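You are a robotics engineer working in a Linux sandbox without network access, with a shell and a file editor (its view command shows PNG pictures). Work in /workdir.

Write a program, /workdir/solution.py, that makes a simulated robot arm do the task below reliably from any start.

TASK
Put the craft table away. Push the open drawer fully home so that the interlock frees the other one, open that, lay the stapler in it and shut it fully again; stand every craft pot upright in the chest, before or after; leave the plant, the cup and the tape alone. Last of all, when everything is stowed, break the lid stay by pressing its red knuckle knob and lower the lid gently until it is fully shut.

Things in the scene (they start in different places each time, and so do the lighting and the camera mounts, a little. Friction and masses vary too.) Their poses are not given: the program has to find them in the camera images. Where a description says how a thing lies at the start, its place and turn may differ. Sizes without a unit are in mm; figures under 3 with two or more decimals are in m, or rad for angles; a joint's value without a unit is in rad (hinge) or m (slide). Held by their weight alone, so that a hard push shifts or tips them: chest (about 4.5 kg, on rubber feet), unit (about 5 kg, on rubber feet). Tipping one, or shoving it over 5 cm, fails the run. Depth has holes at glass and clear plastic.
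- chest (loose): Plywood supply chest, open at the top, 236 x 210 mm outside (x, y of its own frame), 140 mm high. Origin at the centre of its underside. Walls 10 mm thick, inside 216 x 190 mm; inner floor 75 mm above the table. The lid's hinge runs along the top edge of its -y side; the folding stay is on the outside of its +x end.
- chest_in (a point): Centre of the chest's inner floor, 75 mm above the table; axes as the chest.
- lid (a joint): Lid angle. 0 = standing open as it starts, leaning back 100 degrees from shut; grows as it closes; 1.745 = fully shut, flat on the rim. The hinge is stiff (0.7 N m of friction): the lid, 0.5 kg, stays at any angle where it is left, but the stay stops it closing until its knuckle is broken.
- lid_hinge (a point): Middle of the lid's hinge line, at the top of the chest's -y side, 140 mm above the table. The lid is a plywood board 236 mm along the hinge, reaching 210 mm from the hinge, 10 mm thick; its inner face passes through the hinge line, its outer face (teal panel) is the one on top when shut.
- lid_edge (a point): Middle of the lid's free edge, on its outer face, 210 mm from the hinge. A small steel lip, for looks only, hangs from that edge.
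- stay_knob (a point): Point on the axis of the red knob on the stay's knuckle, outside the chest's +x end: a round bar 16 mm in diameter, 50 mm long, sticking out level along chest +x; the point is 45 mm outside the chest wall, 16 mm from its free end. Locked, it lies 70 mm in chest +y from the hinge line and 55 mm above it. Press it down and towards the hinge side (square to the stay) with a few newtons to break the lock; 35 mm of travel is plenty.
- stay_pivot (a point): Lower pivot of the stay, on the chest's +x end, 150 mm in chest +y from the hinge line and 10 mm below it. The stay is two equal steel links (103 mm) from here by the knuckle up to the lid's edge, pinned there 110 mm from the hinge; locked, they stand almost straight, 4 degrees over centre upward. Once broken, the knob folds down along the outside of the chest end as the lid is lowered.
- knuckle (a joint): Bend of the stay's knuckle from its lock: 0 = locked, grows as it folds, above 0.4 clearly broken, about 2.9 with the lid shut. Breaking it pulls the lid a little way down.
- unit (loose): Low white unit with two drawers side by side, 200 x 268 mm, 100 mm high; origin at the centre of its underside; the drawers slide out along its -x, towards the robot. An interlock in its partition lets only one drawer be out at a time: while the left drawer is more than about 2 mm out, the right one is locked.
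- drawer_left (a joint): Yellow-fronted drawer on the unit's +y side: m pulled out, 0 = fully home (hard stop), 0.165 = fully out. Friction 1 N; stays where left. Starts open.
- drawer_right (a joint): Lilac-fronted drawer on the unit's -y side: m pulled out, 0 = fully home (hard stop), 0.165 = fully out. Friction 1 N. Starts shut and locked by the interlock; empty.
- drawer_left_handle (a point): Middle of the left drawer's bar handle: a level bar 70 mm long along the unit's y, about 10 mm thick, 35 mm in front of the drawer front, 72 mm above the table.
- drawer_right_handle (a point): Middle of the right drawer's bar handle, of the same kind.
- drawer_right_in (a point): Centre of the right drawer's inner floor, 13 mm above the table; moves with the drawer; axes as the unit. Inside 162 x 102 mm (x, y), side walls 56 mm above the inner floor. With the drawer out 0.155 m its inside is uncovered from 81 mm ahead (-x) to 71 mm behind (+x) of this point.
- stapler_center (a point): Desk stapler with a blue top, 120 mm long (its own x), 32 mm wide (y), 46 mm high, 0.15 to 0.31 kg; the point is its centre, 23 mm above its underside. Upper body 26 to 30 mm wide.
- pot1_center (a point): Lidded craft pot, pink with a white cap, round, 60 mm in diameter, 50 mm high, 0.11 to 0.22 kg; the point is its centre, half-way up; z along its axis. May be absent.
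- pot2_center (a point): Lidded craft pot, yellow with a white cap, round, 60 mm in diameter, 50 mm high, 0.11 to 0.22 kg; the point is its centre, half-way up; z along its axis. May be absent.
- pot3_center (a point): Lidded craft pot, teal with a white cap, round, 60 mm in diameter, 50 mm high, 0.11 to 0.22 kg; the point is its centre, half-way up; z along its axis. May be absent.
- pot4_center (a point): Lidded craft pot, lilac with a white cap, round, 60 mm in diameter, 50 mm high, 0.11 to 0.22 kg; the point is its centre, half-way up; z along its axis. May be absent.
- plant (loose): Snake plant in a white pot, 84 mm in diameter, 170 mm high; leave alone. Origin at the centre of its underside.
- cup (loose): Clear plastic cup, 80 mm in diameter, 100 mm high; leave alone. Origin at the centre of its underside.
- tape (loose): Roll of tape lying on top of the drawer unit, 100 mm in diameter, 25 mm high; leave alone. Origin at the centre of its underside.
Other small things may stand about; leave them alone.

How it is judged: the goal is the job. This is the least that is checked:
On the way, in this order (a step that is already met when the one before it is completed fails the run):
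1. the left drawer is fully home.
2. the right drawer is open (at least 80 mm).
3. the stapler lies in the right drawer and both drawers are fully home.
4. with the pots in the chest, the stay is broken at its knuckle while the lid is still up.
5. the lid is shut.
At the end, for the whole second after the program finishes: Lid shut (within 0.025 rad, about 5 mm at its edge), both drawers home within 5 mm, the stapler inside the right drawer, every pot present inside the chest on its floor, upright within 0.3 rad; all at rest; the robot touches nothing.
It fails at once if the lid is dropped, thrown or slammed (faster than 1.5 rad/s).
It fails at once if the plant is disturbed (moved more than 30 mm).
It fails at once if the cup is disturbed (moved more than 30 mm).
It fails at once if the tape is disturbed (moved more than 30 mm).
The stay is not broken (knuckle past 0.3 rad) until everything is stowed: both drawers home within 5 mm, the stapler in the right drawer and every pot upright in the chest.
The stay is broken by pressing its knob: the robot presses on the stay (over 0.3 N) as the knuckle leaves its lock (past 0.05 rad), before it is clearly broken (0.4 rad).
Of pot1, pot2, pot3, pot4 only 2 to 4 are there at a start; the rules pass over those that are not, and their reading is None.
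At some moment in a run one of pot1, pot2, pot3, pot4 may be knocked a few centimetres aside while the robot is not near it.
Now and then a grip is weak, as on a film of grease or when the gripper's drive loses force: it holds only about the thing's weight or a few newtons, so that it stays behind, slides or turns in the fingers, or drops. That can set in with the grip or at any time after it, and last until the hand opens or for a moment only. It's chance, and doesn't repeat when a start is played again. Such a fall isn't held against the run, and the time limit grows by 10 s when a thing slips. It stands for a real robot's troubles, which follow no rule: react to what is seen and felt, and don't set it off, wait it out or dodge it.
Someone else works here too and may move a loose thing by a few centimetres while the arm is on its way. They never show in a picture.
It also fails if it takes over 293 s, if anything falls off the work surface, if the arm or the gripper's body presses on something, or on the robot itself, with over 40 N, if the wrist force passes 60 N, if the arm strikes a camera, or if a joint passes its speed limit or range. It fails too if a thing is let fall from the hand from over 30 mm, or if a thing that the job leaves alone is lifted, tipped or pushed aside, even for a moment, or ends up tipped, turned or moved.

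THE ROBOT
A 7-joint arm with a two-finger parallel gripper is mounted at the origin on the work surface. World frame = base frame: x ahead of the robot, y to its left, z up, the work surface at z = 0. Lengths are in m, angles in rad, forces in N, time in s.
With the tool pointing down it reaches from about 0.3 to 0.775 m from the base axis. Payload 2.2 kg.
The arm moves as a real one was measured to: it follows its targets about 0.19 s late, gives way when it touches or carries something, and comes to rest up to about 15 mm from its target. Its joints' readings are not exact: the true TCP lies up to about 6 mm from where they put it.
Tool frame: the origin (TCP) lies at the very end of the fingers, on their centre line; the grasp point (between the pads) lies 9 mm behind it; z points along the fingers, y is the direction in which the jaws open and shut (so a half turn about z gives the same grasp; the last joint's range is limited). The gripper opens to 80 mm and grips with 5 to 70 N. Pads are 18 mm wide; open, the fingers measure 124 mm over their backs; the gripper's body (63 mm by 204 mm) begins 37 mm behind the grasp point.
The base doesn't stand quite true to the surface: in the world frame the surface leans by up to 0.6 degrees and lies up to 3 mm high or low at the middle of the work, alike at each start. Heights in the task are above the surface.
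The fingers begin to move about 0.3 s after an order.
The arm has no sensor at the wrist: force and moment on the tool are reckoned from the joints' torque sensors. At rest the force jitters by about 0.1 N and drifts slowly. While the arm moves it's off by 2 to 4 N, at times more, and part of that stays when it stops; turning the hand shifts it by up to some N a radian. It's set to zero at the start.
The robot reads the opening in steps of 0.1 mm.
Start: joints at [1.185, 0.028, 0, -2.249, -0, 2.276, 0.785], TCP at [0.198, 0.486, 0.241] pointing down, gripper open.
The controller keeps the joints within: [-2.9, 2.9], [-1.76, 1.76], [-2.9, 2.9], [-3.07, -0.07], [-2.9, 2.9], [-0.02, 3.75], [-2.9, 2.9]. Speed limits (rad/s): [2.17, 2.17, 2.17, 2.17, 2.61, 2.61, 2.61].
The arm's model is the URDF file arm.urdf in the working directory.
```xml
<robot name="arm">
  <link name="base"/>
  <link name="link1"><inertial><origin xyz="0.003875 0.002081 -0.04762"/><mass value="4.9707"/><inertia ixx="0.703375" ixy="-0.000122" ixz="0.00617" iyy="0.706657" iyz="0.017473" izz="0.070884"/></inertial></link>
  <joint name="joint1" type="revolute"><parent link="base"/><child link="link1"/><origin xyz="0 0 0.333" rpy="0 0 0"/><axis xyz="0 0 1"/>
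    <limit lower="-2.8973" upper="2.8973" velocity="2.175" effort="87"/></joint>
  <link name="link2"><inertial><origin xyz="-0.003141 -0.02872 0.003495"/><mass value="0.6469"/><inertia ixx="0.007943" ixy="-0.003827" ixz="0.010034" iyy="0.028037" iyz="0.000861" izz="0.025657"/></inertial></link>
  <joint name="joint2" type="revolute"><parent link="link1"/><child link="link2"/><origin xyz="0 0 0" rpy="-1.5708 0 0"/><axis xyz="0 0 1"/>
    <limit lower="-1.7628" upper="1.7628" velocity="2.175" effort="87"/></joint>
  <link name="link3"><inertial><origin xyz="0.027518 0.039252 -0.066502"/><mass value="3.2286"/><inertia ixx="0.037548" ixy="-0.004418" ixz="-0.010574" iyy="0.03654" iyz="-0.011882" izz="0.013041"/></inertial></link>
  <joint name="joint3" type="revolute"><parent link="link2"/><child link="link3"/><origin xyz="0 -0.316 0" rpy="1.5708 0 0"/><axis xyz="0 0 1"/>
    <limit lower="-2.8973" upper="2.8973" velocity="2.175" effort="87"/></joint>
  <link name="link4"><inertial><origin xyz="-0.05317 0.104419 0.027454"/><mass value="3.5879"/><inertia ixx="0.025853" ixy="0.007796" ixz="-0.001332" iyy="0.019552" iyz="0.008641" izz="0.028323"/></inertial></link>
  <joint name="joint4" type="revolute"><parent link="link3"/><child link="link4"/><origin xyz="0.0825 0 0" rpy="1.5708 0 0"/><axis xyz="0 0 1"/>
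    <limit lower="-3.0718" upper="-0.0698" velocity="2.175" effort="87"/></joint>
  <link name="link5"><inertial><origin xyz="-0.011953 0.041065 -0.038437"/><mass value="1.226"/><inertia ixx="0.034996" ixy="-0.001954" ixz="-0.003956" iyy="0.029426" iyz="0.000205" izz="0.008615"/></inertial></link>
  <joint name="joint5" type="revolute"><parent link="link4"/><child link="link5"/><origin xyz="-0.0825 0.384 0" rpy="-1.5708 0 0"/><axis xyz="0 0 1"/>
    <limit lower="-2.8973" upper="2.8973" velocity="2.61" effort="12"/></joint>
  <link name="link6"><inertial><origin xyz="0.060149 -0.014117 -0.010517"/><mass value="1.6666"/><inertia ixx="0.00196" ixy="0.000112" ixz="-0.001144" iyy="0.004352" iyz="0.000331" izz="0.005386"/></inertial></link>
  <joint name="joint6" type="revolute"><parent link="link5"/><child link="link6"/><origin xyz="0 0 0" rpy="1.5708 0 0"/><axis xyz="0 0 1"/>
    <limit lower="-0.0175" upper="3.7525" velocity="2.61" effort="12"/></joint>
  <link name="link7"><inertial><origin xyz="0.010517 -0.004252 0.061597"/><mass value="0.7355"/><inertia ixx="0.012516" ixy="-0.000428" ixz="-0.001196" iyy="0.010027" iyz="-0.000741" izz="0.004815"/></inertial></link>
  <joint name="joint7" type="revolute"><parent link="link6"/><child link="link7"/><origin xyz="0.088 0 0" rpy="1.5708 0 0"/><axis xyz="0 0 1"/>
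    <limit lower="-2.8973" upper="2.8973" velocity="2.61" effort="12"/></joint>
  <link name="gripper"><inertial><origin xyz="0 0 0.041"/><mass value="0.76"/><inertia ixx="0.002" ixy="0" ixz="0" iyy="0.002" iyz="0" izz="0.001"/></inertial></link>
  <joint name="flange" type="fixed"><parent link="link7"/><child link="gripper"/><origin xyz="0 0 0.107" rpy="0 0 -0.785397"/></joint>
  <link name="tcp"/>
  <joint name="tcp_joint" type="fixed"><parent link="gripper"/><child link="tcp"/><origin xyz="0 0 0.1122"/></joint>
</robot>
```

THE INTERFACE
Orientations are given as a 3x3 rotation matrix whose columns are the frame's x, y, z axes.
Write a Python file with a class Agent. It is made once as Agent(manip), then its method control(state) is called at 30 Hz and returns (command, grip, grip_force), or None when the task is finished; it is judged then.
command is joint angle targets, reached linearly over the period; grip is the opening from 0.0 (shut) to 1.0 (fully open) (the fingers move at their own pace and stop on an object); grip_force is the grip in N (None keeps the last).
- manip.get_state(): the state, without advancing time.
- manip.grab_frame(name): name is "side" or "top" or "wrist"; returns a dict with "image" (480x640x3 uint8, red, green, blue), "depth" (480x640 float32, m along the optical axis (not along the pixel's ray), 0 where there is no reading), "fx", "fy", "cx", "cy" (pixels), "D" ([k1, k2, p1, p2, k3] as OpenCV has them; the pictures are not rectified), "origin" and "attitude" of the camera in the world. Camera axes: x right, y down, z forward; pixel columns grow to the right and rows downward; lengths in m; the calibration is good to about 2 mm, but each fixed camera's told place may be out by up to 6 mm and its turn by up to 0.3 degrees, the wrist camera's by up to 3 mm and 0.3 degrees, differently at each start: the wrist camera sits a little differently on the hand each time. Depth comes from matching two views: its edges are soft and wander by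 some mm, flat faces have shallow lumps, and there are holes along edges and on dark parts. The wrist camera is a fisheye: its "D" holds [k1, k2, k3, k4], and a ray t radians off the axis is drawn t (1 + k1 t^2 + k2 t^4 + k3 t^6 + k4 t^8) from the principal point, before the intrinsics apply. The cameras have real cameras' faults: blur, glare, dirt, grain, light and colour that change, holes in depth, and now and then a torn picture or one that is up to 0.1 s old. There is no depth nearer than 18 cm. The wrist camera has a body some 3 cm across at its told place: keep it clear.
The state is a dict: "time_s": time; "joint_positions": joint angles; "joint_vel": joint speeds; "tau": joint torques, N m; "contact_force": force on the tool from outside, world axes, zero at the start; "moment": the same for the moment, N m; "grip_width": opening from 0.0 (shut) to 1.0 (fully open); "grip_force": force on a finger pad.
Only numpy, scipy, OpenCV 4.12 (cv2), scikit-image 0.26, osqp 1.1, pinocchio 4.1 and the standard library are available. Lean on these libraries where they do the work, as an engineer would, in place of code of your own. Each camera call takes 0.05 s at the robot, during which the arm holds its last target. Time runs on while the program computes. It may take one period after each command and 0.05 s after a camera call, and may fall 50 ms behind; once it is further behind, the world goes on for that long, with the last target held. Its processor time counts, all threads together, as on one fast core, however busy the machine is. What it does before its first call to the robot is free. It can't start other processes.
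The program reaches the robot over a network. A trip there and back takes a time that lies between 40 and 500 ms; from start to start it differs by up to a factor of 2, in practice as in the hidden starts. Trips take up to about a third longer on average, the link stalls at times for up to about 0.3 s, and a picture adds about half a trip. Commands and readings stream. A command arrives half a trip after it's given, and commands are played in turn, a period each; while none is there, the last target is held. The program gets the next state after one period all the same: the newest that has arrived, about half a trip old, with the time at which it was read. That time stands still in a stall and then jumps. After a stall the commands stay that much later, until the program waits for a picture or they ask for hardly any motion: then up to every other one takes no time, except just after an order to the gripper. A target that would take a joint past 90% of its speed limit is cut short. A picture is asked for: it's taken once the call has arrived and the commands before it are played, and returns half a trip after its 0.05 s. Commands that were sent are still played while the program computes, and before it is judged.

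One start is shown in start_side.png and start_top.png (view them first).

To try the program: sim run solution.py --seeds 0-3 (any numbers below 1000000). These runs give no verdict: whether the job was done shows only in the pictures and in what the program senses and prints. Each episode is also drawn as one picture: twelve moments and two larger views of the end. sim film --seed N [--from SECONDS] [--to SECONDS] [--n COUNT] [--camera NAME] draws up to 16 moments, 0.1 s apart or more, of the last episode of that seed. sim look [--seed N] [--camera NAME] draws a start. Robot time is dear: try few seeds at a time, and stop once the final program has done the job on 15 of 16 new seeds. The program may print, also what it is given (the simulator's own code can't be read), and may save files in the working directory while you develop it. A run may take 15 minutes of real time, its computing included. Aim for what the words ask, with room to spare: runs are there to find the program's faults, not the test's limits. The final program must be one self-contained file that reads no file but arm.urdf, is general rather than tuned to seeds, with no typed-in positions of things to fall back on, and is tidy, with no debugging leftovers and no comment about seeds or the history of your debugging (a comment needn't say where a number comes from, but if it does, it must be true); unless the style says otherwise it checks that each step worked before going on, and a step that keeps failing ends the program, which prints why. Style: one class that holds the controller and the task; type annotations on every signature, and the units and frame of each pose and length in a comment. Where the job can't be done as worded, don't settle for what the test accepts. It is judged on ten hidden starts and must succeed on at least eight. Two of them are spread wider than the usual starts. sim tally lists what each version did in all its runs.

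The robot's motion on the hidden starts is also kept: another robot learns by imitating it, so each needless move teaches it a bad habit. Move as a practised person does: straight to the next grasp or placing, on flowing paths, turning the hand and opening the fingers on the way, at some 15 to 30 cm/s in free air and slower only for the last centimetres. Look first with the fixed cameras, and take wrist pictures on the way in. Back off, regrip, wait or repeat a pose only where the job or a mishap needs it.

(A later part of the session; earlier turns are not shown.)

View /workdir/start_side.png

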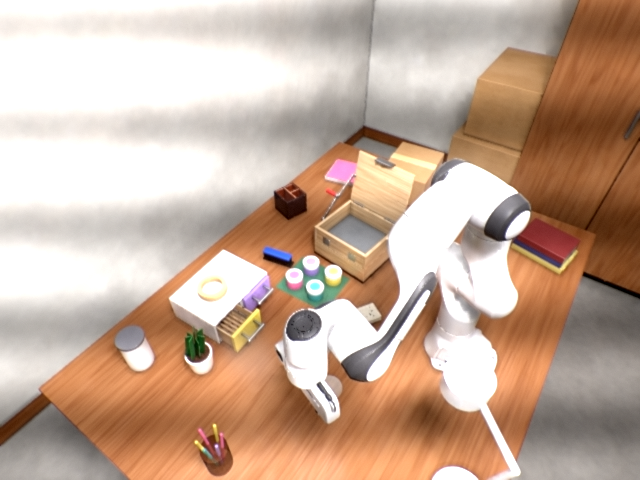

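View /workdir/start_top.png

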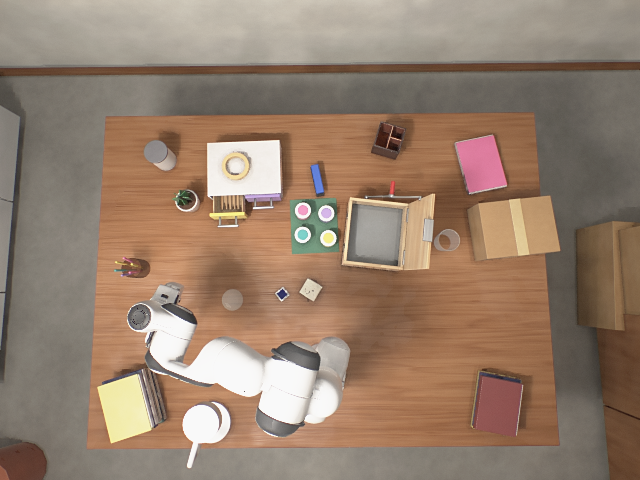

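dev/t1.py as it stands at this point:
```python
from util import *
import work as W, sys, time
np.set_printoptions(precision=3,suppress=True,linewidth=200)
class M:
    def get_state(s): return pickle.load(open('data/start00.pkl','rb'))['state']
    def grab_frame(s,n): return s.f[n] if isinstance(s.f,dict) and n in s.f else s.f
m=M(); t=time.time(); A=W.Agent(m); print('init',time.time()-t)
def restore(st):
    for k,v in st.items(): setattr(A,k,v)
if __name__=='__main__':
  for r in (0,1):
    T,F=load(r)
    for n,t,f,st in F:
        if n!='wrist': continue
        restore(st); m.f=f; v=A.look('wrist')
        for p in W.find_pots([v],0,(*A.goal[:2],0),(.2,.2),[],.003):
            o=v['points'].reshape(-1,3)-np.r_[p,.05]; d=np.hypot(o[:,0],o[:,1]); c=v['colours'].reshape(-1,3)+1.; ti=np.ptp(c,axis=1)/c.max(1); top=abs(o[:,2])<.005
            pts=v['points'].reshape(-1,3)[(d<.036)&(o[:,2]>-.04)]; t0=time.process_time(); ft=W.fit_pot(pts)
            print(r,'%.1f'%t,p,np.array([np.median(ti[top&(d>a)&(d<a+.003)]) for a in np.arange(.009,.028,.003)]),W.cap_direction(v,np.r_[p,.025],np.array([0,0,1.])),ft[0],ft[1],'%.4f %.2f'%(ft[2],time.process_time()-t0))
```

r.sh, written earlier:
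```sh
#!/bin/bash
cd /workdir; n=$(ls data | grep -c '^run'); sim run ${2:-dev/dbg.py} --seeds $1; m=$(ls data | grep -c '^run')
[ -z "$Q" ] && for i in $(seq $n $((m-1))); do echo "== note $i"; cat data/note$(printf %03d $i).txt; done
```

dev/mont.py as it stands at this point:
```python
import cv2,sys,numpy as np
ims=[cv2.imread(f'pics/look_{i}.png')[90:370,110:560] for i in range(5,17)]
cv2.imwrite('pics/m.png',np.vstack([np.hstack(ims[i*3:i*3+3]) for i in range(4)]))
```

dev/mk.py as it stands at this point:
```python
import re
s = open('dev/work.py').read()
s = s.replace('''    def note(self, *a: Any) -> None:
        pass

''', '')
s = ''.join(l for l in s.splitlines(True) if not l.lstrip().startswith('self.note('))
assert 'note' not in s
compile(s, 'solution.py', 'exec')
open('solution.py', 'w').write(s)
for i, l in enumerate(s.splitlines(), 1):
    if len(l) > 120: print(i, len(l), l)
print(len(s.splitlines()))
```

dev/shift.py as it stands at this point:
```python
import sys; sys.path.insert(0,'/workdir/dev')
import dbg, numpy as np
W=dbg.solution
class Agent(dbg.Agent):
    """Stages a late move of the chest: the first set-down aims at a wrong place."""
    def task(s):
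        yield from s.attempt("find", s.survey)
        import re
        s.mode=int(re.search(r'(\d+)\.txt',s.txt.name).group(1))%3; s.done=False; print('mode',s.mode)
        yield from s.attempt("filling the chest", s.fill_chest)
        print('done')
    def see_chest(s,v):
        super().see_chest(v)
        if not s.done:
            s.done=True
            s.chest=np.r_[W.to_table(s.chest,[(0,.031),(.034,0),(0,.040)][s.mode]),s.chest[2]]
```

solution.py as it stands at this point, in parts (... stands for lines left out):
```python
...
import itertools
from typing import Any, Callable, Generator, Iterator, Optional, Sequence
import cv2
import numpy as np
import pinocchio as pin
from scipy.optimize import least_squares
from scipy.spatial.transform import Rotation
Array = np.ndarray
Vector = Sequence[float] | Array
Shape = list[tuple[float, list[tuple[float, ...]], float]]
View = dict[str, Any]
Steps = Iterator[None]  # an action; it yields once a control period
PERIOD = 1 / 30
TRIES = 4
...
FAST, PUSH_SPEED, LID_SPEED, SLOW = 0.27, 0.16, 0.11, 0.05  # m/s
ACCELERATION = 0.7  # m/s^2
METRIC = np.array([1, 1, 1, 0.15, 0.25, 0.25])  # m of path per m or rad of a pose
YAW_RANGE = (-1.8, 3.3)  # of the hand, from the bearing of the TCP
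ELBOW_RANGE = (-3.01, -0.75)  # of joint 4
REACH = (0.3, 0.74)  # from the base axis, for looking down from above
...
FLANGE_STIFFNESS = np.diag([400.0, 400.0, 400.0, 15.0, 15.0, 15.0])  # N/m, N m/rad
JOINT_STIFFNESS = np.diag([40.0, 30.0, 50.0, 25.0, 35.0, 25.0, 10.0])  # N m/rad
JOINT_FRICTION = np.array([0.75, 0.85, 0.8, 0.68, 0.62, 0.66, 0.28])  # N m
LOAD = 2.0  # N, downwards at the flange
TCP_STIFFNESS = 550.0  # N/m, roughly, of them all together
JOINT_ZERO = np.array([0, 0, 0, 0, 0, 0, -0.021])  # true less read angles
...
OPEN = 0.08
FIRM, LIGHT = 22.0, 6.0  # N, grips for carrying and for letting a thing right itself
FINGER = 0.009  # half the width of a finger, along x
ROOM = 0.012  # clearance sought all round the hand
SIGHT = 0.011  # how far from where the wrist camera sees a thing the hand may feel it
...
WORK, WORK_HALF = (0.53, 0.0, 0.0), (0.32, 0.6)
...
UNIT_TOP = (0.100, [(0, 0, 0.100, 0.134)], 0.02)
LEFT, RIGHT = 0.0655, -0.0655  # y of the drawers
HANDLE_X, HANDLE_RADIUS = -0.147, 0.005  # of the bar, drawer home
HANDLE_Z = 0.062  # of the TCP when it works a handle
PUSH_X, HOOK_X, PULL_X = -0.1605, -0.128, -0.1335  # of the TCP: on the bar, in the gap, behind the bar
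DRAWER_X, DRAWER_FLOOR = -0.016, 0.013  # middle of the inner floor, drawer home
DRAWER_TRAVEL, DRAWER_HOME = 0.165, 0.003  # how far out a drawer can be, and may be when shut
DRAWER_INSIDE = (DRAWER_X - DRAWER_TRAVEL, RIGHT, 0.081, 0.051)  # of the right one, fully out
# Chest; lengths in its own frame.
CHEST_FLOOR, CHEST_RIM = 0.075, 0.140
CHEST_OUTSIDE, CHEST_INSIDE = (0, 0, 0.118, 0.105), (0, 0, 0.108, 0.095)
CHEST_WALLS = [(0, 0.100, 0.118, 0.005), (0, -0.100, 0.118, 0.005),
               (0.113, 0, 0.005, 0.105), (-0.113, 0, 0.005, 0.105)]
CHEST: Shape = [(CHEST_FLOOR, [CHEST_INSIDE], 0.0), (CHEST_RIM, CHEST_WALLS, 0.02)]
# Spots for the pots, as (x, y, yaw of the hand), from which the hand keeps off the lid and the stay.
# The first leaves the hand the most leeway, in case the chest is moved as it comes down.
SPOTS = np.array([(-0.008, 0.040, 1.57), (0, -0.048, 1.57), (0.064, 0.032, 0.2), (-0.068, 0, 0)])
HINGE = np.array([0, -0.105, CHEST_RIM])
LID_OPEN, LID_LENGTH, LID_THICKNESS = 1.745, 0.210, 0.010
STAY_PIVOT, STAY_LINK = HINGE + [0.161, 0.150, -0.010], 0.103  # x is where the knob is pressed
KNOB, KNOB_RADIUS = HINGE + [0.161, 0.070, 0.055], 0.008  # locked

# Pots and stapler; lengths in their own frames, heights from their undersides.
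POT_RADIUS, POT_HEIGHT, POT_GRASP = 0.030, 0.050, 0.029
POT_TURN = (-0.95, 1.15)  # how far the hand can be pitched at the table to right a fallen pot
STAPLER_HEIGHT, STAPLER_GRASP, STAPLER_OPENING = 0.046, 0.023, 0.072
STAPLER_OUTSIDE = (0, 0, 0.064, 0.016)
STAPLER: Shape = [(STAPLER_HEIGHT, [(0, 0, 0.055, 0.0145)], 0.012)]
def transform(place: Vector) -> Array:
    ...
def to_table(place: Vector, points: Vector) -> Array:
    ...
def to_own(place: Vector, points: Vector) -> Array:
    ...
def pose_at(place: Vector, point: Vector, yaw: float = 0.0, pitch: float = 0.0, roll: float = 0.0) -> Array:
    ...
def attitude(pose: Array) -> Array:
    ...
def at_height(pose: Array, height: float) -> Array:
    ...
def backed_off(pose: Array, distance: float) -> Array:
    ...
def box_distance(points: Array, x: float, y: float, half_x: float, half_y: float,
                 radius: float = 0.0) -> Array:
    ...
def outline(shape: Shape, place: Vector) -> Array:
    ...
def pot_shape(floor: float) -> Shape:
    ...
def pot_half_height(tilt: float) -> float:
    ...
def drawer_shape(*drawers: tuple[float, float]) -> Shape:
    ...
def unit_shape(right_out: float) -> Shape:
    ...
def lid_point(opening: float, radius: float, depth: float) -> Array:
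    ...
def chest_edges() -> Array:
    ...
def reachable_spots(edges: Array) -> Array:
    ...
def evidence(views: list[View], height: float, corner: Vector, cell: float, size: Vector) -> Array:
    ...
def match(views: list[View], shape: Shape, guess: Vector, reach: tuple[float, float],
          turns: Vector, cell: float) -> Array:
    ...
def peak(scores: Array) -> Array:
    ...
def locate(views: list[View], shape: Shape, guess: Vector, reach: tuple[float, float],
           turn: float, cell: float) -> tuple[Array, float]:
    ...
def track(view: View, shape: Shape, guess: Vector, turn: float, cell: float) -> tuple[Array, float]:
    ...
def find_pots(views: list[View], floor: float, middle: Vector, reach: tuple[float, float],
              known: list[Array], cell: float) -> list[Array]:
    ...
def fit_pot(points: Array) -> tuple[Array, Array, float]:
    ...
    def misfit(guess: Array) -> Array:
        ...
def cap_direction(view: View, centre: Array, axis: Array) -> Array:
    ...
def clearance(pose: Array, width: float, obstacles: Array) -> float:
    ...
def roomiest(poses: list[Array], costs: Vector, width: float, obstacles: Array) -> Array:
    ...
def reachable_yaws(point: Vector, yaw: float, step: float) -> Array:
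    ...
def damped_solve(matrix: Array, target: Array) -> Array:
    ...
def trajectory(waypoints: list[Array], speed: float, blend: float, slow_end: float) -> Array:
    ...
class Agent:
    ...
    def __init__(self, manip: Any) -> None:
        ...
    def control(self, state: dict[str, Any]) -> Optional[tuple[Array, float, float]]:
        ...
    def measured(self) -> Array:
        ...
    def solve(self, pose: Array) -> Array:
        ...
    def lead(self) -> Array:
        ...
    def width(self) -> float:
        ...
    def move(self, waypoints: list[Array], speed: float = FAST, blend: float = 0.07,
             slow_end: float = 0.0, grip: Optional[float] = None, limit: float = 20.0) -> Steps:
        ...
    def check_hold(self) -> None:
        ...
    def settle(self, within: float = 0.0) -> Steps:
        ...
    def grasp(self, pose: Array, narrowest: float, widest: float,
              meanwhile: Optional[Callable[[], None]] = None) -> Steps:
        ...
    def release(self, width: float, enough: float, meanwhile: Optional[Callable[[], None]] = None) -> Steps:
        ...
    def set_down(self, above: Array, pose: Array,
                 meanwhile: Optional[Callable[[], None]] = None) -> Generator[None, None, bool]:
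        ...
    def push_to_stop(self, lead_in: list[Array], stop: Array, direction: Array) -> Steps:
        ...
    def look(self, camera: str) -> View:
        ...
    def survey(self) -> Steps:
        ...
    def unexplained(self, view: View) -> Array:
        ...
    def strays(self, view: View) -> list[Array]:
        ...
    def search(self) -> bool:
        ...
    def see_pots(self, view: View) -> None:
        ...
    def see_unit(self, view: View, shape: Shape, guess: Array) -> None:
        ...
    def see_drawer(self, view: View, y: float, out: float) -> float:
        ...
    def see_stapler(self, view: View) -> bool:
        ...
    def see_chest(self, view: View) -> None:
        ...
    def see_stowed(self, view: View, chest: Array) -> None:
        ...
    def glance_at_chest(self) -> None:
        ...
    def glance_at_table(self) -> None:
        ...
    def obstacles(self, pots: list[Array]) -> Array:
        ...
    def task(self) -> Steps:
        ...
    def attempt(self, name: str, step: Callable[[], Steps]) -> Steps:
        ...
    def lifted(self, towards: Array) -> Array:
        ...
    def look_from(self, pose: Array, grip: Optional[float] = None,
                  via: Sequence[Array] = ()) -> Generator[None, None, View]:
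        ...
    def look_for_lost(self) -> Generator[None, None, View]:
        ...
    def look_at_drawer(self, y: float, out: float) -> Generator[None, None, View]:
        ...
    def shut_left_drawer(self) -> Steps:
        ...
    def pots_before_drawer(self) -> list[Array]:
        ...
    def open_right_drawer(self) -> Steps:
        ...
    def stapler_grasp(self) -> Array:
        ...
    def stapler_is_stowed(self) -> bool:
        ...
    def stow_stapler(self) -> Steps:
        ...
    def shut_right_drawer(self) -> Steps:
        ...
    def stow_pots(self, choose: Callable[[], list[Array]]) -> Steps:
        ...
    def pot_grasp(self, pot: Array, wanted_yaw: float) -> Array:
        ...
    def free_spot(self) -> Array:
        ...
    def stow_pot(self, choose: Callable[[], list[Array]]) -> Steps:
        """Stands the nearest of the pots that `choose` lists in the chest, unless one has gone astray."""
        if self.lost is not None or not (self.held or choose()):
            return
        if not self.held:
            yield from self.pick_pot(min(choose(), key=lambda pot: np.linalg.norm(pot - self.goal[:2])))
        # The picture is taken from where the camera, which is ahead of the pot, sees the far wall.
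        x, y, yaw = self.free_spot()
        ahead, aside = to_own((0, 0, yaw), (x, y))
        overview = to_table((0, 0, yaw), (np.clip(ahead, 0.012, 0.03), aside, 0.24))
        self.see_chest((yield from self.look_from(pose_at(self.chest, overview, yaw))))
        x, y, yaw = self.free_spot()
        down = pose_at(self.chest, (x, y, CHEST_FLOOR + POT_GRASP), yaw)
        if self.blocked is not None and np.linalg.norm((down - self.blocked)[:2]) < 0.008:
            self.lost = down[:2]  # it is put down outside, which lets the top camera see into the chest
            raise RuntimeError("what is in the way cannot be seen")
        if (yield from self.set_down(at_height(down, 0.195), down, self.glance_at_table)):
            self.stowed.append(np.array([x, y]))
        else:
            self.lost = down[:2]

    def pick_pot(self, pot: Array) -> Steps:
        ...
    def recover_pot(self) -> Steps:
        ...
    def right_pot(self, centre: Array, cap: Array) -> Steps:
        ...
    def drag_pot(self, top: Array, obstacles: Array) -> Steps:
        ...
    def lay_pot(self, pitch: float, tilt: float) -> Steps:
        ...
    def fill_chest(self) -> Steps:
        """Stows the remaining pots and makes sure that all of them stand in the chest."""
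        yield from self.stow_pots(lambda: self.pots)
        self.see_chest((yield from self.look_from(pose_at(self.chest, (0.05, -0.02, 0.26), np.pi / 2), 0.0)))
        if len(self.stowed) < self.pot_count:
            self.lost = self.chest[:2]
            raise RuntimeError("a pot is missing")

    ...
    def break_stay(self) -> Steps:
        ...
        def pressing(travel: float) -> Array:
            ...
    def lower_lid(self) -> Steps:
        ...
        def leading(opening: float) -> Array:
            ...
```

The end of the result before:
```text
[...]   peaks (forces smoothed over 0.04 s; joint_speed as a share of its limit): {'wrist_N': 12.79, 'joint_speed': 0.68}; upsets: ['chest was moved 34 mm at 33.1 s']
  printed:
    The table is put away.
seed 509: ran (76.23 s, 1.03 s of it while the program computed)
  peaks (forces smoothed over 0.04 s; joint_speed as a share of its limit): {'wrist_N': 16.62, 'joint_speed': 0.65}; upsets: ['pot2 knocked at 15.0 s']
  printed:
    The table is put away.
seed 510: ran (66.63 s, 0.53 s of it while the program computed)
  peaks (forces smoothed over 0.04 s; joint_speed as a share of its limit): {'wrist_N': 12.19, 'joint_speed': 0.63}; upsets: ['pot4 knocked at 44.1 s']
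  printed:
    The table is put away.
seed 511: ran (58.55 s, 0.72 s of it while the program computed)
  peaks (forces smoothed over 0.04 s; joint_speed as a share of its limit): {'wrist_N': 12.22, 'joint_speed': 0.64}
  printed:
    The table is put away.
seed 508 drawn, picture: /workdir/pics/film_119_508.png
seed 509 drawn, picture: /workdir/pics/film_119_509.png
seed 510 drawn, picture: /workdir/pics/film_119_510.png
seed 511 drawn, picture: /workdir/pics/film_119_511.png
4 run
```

```bash
cd /workdir && sim film --seed 506 --from 38.5 --to 72 --n 16 --camera wrist; sim film --help 2>&1 | head -20
```

```text
picture: /workdir/pics/part_9_506.png
usage: sim film [-h] [--seed SEED] [--from START] [--to STOP] [--n N]
                [--camera CAMERA]

options:
  -h, --help       show this help message and exit
  --seed SEED
  --from START
  --to STOP
  --n N
  --camera CAMERA
```

View /workdir/pics/part_9_506.png

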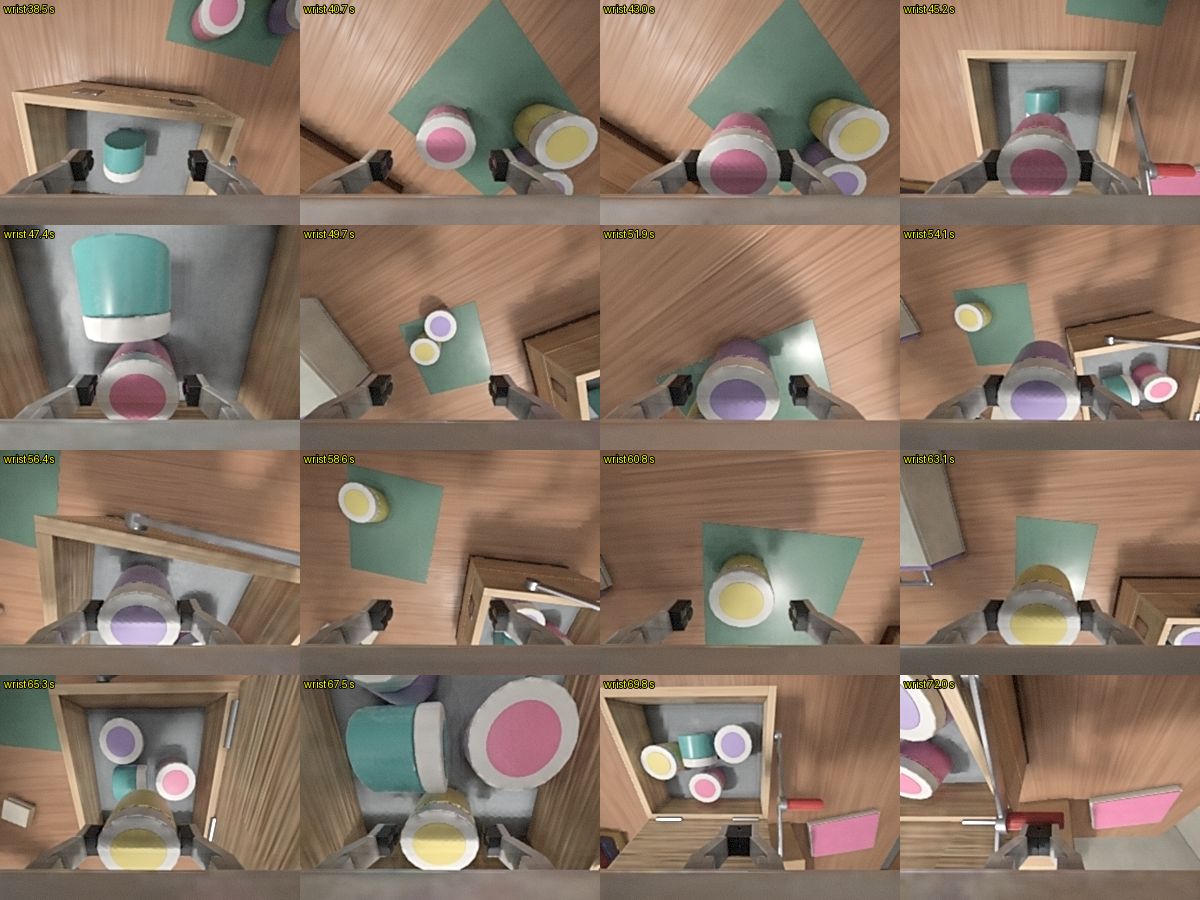

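```bash
cd /workdir && cat > dev/inside.py <<'EOF'
"""usage: inside.py seed:duration ...  -> pics/m.png, the chest seen by the wrist camera before the stay is pressed"""
import sys, subprocess, cv2, numpy as np
tiles=[]
for a in sys.argv[1:]:
    s,T=a.split(':'); t=float(T)-12.6
    out=subprocess.run(['sim','film','--seed',s,'--from','%.1f'%t,'--to','%.1f'%(t+.4),'--n','2','--camera','wrist'],capture_output=True,text=True).stdout
    im=cv2.imread(out.split()[-1]); h=im.shape[0]; im=im[:, :h*4//3]
    im=cv2.resize(im,(300,225)); cv2.putText(im,s,(240,20),0,.7,(255,255,255),2); tiles.append(im)
while len(tiles)%4: tiles.append(np.zeros_like(tiles[0]))
cv2.imwrite('pics/m.png',np.vstack([np.hstack(tiles[i:i+4]) for i in range(0,len(tiles),4)]))
EOF
python3 dev/inside.py 500:67.15 501:69.36 502:84.75 503:72.42 504:69.33 505:74.41 507:57.78 508:68.85 509:76.23 510:66.63 511:58.55 300:76.41 301:80.67 302:79.53 303:75.88 304:79.23 305:58.12 306:57.56 200:76.44 201:82.67 && cp pics/m.png pics/m3.png && python3 dev/inside.py 202:79.76 203:82.45 204:74.14 205:56.09 206:77.49 100:57.17 101:79.49 102:79.17 103:70.38 104:66.69 106:77.71 107:67.79 424:68.02 425:74.89 307:57.93 3:36.3
```

View /workdir/pics/m3.png

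View /workdir/pics/m.png

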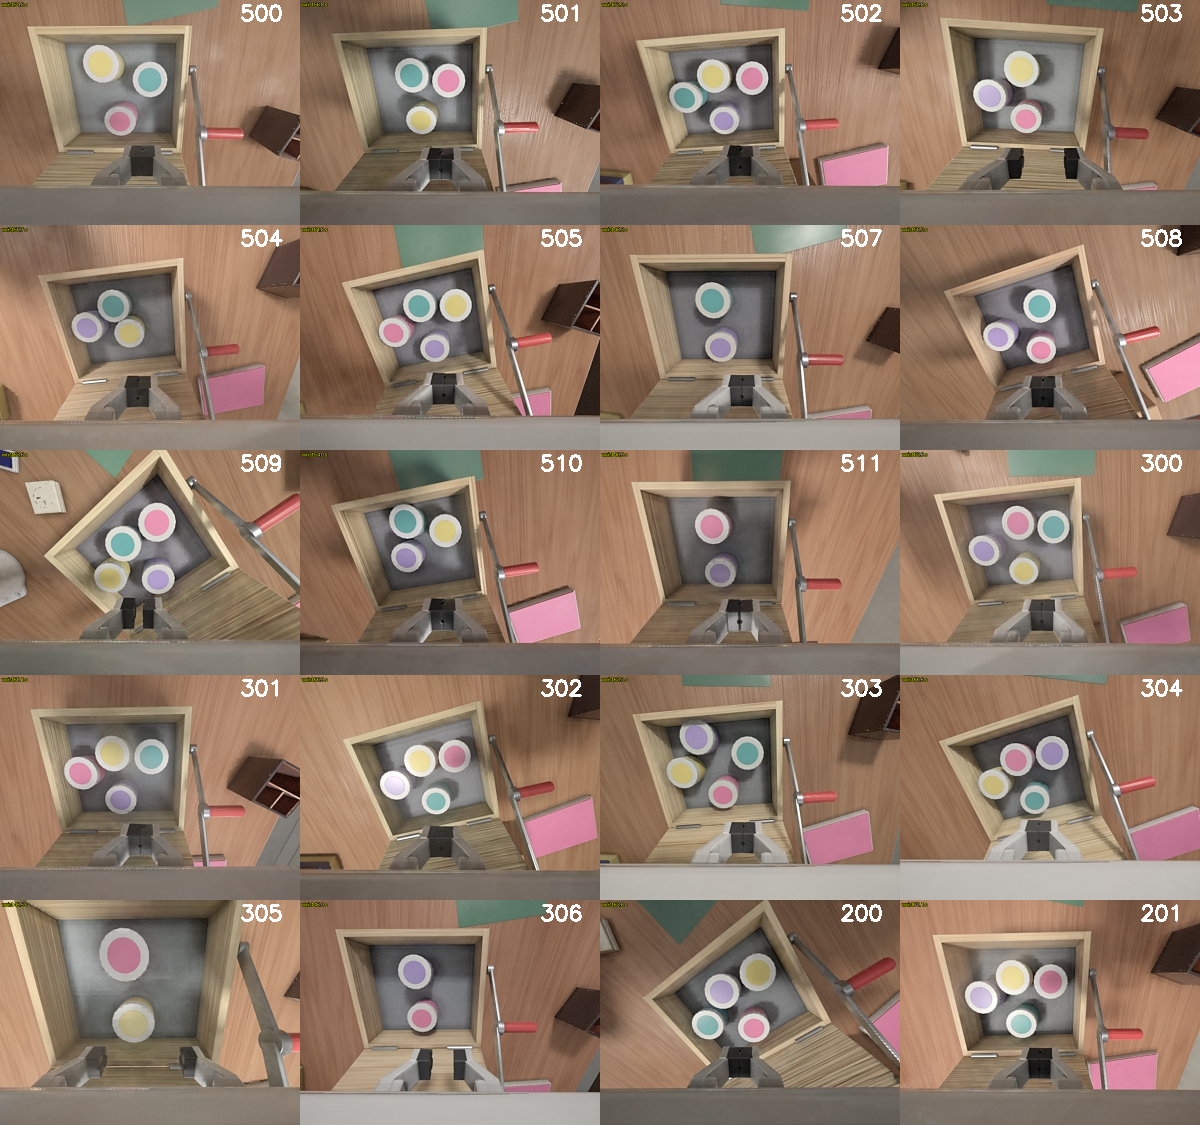

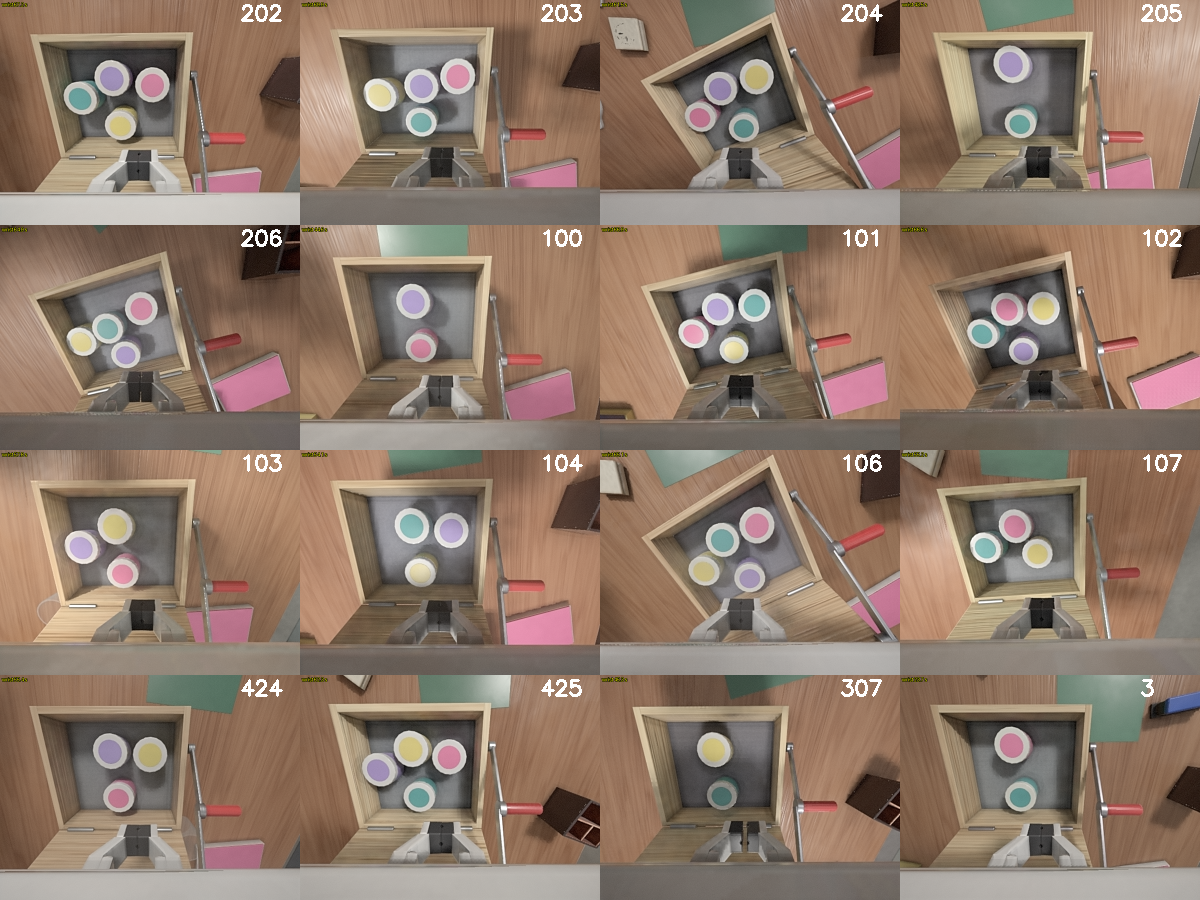

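```bash
cd /workdir && cp dev/work.py dev/work_v4.py && cat > dev/ed13.py <<'EOF'
s = open('dev/work.py').read()
def rep(a, b):
    global s
    assert s.count(a) == 1, (a, s.count(a))
    s = s.replace(a, b)
rep('''        if self.blocked is not None and np.linalg.norm((down - self.blocked)[:2]) < 0.008:
''', '''        bumped = self.blocked is not None  # which may have turned it in the fingers
        if bumped and np.linalg.norm((down - self.blocked)[:2]) < 0.008:
''')
rep('''        if (yield from self.set_down(at_height(down, 0.195), down, self.glance_at_table)):
''', '''        # An empty chest is entered nearer its middle, in case it is moved as the hand comes down.
        entry = at_height(down, 0.195) if self.stowed else pose_at(self.chest, (x, y / 2, 0.155), yaw)
        if (yield from self.set_down(entry, down, self.glance_at_table)) and not bumped:
''')
rep('''# The first leaves the hand the most leeway, in case the chest is moved as it comes down.
''', '''# They are filled in this order; the first leaves the hand the most leeway.
''')
rep('''        self.see_chest((yield from self.look_from(pose_at(self.chest, (0.05, -0.02, 0.26), np.pi / 2), 0.0)))
        if len(self.stowed) < self.pot_count:
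            self.lost = self.chest[:2]
            raise RuntimeError("a pot is missing")
''', '''        view = yield from self.look_from(pose_at(self.chest, (0.05, -0.02, 0.26), np.pi / 2), 0.0)
        self.stowed = []  # only those count that this view shows upright
        self.see_chest(view)
        if len(self.stowed) < self.pot_count:
            self.lost = self.chest[:2]
            raise RuntimeError("a pot is missing or has fallen over")
''')
open('dev/work.py', 'w').write(s)
EOF
python3 dev/ed13.py; python3 dev/mk.py
cat > dev/t21.py <<'EOF'
import sys,glob; sys.path.insert(0,'dev')
from t1 import *
import cv2
def peaks(v,floor,mid,reach,k):
    sc=W.match([v],W.pot_shape(floor),mid,reach,[0.],.003)[0]; c=(np.array(sc.shape[::-1])-1)/2; out=[]
    for _ in range(k):
        o=W.peak(sc)[::-1]; out.append('%.2f'%sc.max()); cv2.circle(sc,np.rint(c+o).astype(int).tolist(),15,-1,-1)
    return ' '.join(out)
for r in range(2,36):
    T,F=load(r); A.lenses={}
    for n,t,f,st in F:
        if n!='wrist' or st['held']: continue
        p=W.to_own(st['chest'],st['goal'][:3])
        kind='final' if np.allclose(p,(.05,-.02,.26),atol=.006) else 'lost ' if np.allclose(p,(0,-.025,.28),atol=.006) else None
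        if kind:
            restore(st); m.f=f; v=A.look('wrist'); C=W.track(v,W.CHEST,A.chest,.1,.0025)[0]
            print(r,kind,'%.0f s listed %d:'%(t,len(st['stowed'])),peaks(v,W.CHEST_FLOOR,C,(.085,.072),5))
EOF
python3 dev/t21.py; grep -h fallen data/note01[0-7].txt | awk '$6+0>0.09' | head
```

```text
1245
init 5.345141172409058
2 final 62 s listed 4: 0.91 0.90 0.88 0.85 -0.07
3 final 44 s listed 2: 0.88 0.88 -0.00 -0.01 -0.01
4 final 54 s listed 3: 0.90 0.87 0.86 -0.00 -0.04
5 final 61 s listed 4: 0.87 0.87 0.79 0.71 -0.07
6 final 56 s listed 3: 0.89 0.88 0.83 -0.02 -0.05
7 final 46 s listed 2: 0.88 0.87 0.00 -0.03 -0.04
8 final 72 s listed 4: 0.90 0.88 0.79 0.73 -0.07
9 final 43 s listed 2: 0.90 0.89 -0.00 -0.02 -0.03
10 lost  18 s listed 1: 0.91 0.49 0.00 -0.00 -0.00
10 lost  22 s listed 1: 0.90 0.49 0.00 -0.00 -0.00
10 lost  26 s listed 1: 0.90 0.50 0.00 -0.00 -0.00
11 lost  18 s listed 1: 0.88 0.87 0.00 -0.00 -0.06
12 lost  19 s listed 2: 0.92 0.91 0.01 -0.00 -0.00
12 lost  23 s listed 1: 0.92 0.91 0.00 0.00 -0.00
12 lost  27 s listed 1: 0.95 0.91 0.00 0.00 -0.00
13 lost  19 s listed 1: 0.90 0.48 0.00 -0.00 -0.04
14 lost  18 s listed 1: 0.79 0.77 -0.00 -0.00 -0.02
14 final 74 s listed 4: 0.87 0.87 0.83 0.76 -0.08
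15 lost  19 s listed 1: 0.90 -0.00 -0.00 -0.00 -0.00
16 lost  18 s listed 1: 0.90 0.50 0.00 -0.00 -0.00
16 lost  24 s listed 1: 0.84 0.45 0.01 -0.00 -0.00
16 lost  29 s listed 1: 0.79 0.39 0.00 -0.00 -0.00
16 final 78 s listed 2: 0.89 0.88 -0.00 -0.02 -0.04
17 lost  18 s listed 1: 0.92 0.90 0.00 0.00 -0.05
17 final 70 s listed 4: 0.88 0.87 0.83 0.82 -0.07
22 final 57 s listed 3: 0.85 0.83 0.81 0.00 -0.00
23 final 43 s listed 2: 0.88 0.83 -0.00 -0.01 -0.04
24 final 35 s listed 1: 0.84 0.00 0.00 -0.00 -0.00
24 final 47 s listed 2: 0.88 0.80 0.00 -0.00 -0.01
25 final 20 s listed 2: 0.90 0.89 -0.00 -0.02 -0.05
26 final 22 s listed 2: 0.89 0.77 -0.00 -0.00 -0.01
27 final 23 s listed 2: 0.89 0.89 -0.00 -0.00 -0.04
28 final 35 s listed 1: 0.82 0.01 0.01 -0.00 -0.00
28 final 45 s listed 2: 0.89 0.83 -0.00 -0.00 -0.05
30 final 56 s listed 3: 0.88 0.78 0.72 -0.00 -0.02
31 final 43 s listed 2: 0.90 0.83 0.01 -0.00 -0.03
33 final 45 s listed 2: 0.88 0.87 0.00 -0.02 -0.03
34 final 62 s listed 4: 0.88 0.87 0.84 0.83 -0.07
35 final 55 s listed 3: 0.88 0.88 0.83 -0.05 -0.05
22.1 fallen 6279 [0.6569 0.2702 0.1128] [-0.3484 -0.7588 -0.5503] 0.0028
```

```bash
cd /workdir && sed -i 's/\[(0,.031),(.034,0),(0,.040)\]\[s.mode\]/(0,.050)/' dev/shift.py && dev/r.sh 1 dev/shift.py 2>&1 | grep -v " glance\| pots " | head -90; Q=1 dev/r.sh 506
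```

```text
seed 1: ran (21.04 s, 0.17 s of it while the program computed)
  peaks (forces smoothed over 0.04 s; joint_speed as a share of its limit): {'wrist_N': 15.33, 'joint_speed': 0.38}
  printed:
    log 36
    mode 0
    done
seed 1 drawn, picture: /workdir/pics/film_120_1.png
1 run
== note 36
0.0 STEP find
0.0 unit [ 0.6258  0.3758 -0.0139] 0.8473
0.0 chest [ 0.447  -0.1976  0.1441] 0.4529
0.0 stapler [0.6673 0.0495 0.6578] 0.9060
0.0 survey [ 0.6264  0.3766 -0.0238] [ 0.4462 -0.1941  0.1438] [0.6684 0.0513 0.6557] 0.0868 [0.425  0.0877] [0.4371 0.0031]
0.5 STEP filling the chest
0.5 STEP stowing a pot
2.8 grasp [0.4334 0.0738 0.029  1.7145 0.     0.    ]
5.2 held 0.0588 21.9922 [ 0.0007  0.0001 -0.0002 -0.0021  0.0013 -0.0004]
7.4 chest [ 0.452  -0.2116  0.1533] 0.3596
7.4 stowed 
9.6 down [ 0.4303 -0.1239  0.104   1.724   0.      0.    ] [ 0.0054 -0.0218  0.0053 -0.0128 -0.0151 -0.0195]
10.1 STEP stowing a pot
11.3 grasp [ 0.4433 -0.011   0.029   1.724   0.      0.    ]
13.2 stowed [-0.0044  0.0616]
13.8 held 0.0592 21.9934 [ 0.0008 -0.0002 -0.0003 -0.004   0.0012 -0.0006]
15.6 chest [ 0.4519 -0.211   0.1559] 0.2805
15.6 stowed [-0.0044  0.0616]
17.7 down [ 0.4593 -0.2584  0.104   1.7266  0.      0.    ] [-0.0016  0.0015  0.0076 -0.0009  0.0047  0.0048]
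17.8 table 
19.5 chest [ 0.4519 -0.2113  0.15  ] 0.5077
19.5 stowed [-0.0029 -0.0462] [-0.0068  0.0634]
seed 506: ran (80.62 s, 0.77 s of it while the program computed)
  peaks (forces smoothed over 0.04 s; joint_speed as a share of its limit): {'wrist_N': 13.35, 'joint_speed': 0.67}; upsets: ['pot4 knocked at 28.6 s', 'chest was moved 34 mm at 34.1 s']
  printed:
    log 37
    The table is put away.
seed 506 drawn, picture: /workdir/pics/film_121_506.png
1 run
```

```bash
cd /workdir && sed -i 's/(0,.050)/(0,.056)/' dev/shift.py && dev/r.sh 1 dev/shift.py 2>&1 | grep -v " glance\| pots " | head -90; python3 dev/inside.py 506:80.62; sim film --seed 1 --from 8 --n 16 --camera wrist
```

View /workdir/pics/m.png

```text
seed 1: ran (25.06 s, 0.79 s of it while the program computed)
  peaks (forces smoothed over 0.04 s; joint_speed as a share of its limit): {'wrist_N': 16.91, 'joint_speed': 0.38}
  printed:
    log 38
    mode 2
    9.0 s, stowing a pot: the hand met something
    done
seed 1 drawn, picture: /workdir/pics/film_122_1.png
1 run
== note 38
0.0 STEP find
0.0 unit [ 0.626   0.3767 -0.0137] 0.8536
0.0 chest [ 0.4467 -0.1984  0.1344] 0.4582
0.0 stapler [0.6673 0.0495 0.6578] 0.9060
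0.0 survey [ 0.6261  0.3774 -0.0249] [ 0.4461 -0.1945  0.139 ] [0.6684 0.0513 0.6557] 0.0871 [0.425  0.0877] [0.4371 0.0031]
0.8 STEP filling the chest
0.8 STEP stowing a pot
3.1 grasp [0.4335 0.0736 0.029  1.7097 0.     0.    ]
5.6 held 0.0588 21.9920 [ 0.0007  0.0001 -0.0002 -0.0021  0.0012 -0.0004]
7.7 chest [ 0.4518 -0.2118  0.1533] 0.3616
7.7 stowed 
9.0 STEP stowing a pot
9.8 chest [ 0.451  -0.2099  0.1509] 0.1950
9.8 stowed 
11.6 down [ 0.4371 -0.1716  0.104   1.7217  0.      0.    ] [-0.0003 -0.0029  0.0075  0.0009  0.0025  0.0041]
12.1 STEP recovering a pot
13.5 stowed [-0.0088  0.0608]
13.5 STEP stowing a pot
15.4 grasp [ 0.4432 -0.0108  0.029   1.7217  0.      0.    ]
17.2 stowed [-0.0102  0.0676]
17.9 held 0.0592 21.9912 [ 0.0007 -0.0002 -0.0003 -0.0038  0.001  -0.0005]
19.9 chest [ 0.4517 -0.2118  0.1499] 0.3889
19.9 stowed [-0.0092  0.0641]
21.8 down [ 0.4588 -0.2593  0.104   1.7206  0.      0.    ] [-0.0016  0.0015  0.0074 -0.0007  0.0044  0.0046]
21.8 table 
23.5 chest [ 0.4521 -0.2118  0.1512] 0.5135
23.5 stowed [-0.0035 -0.0467] [-0.0088  0.0636]
picture: /workdir/pics/part_47_1.png
```

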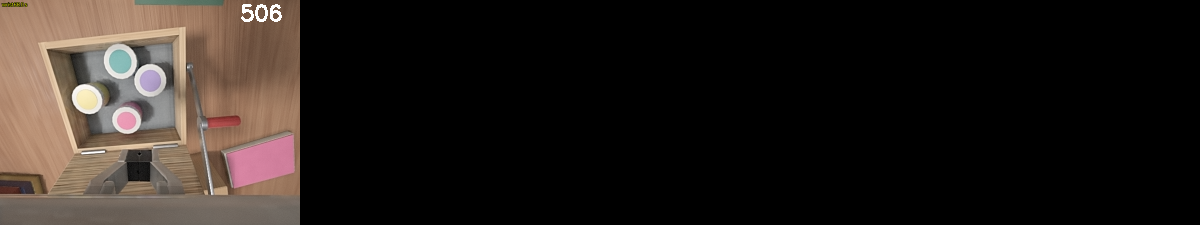

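View /workdir/pics/part_47_1.png

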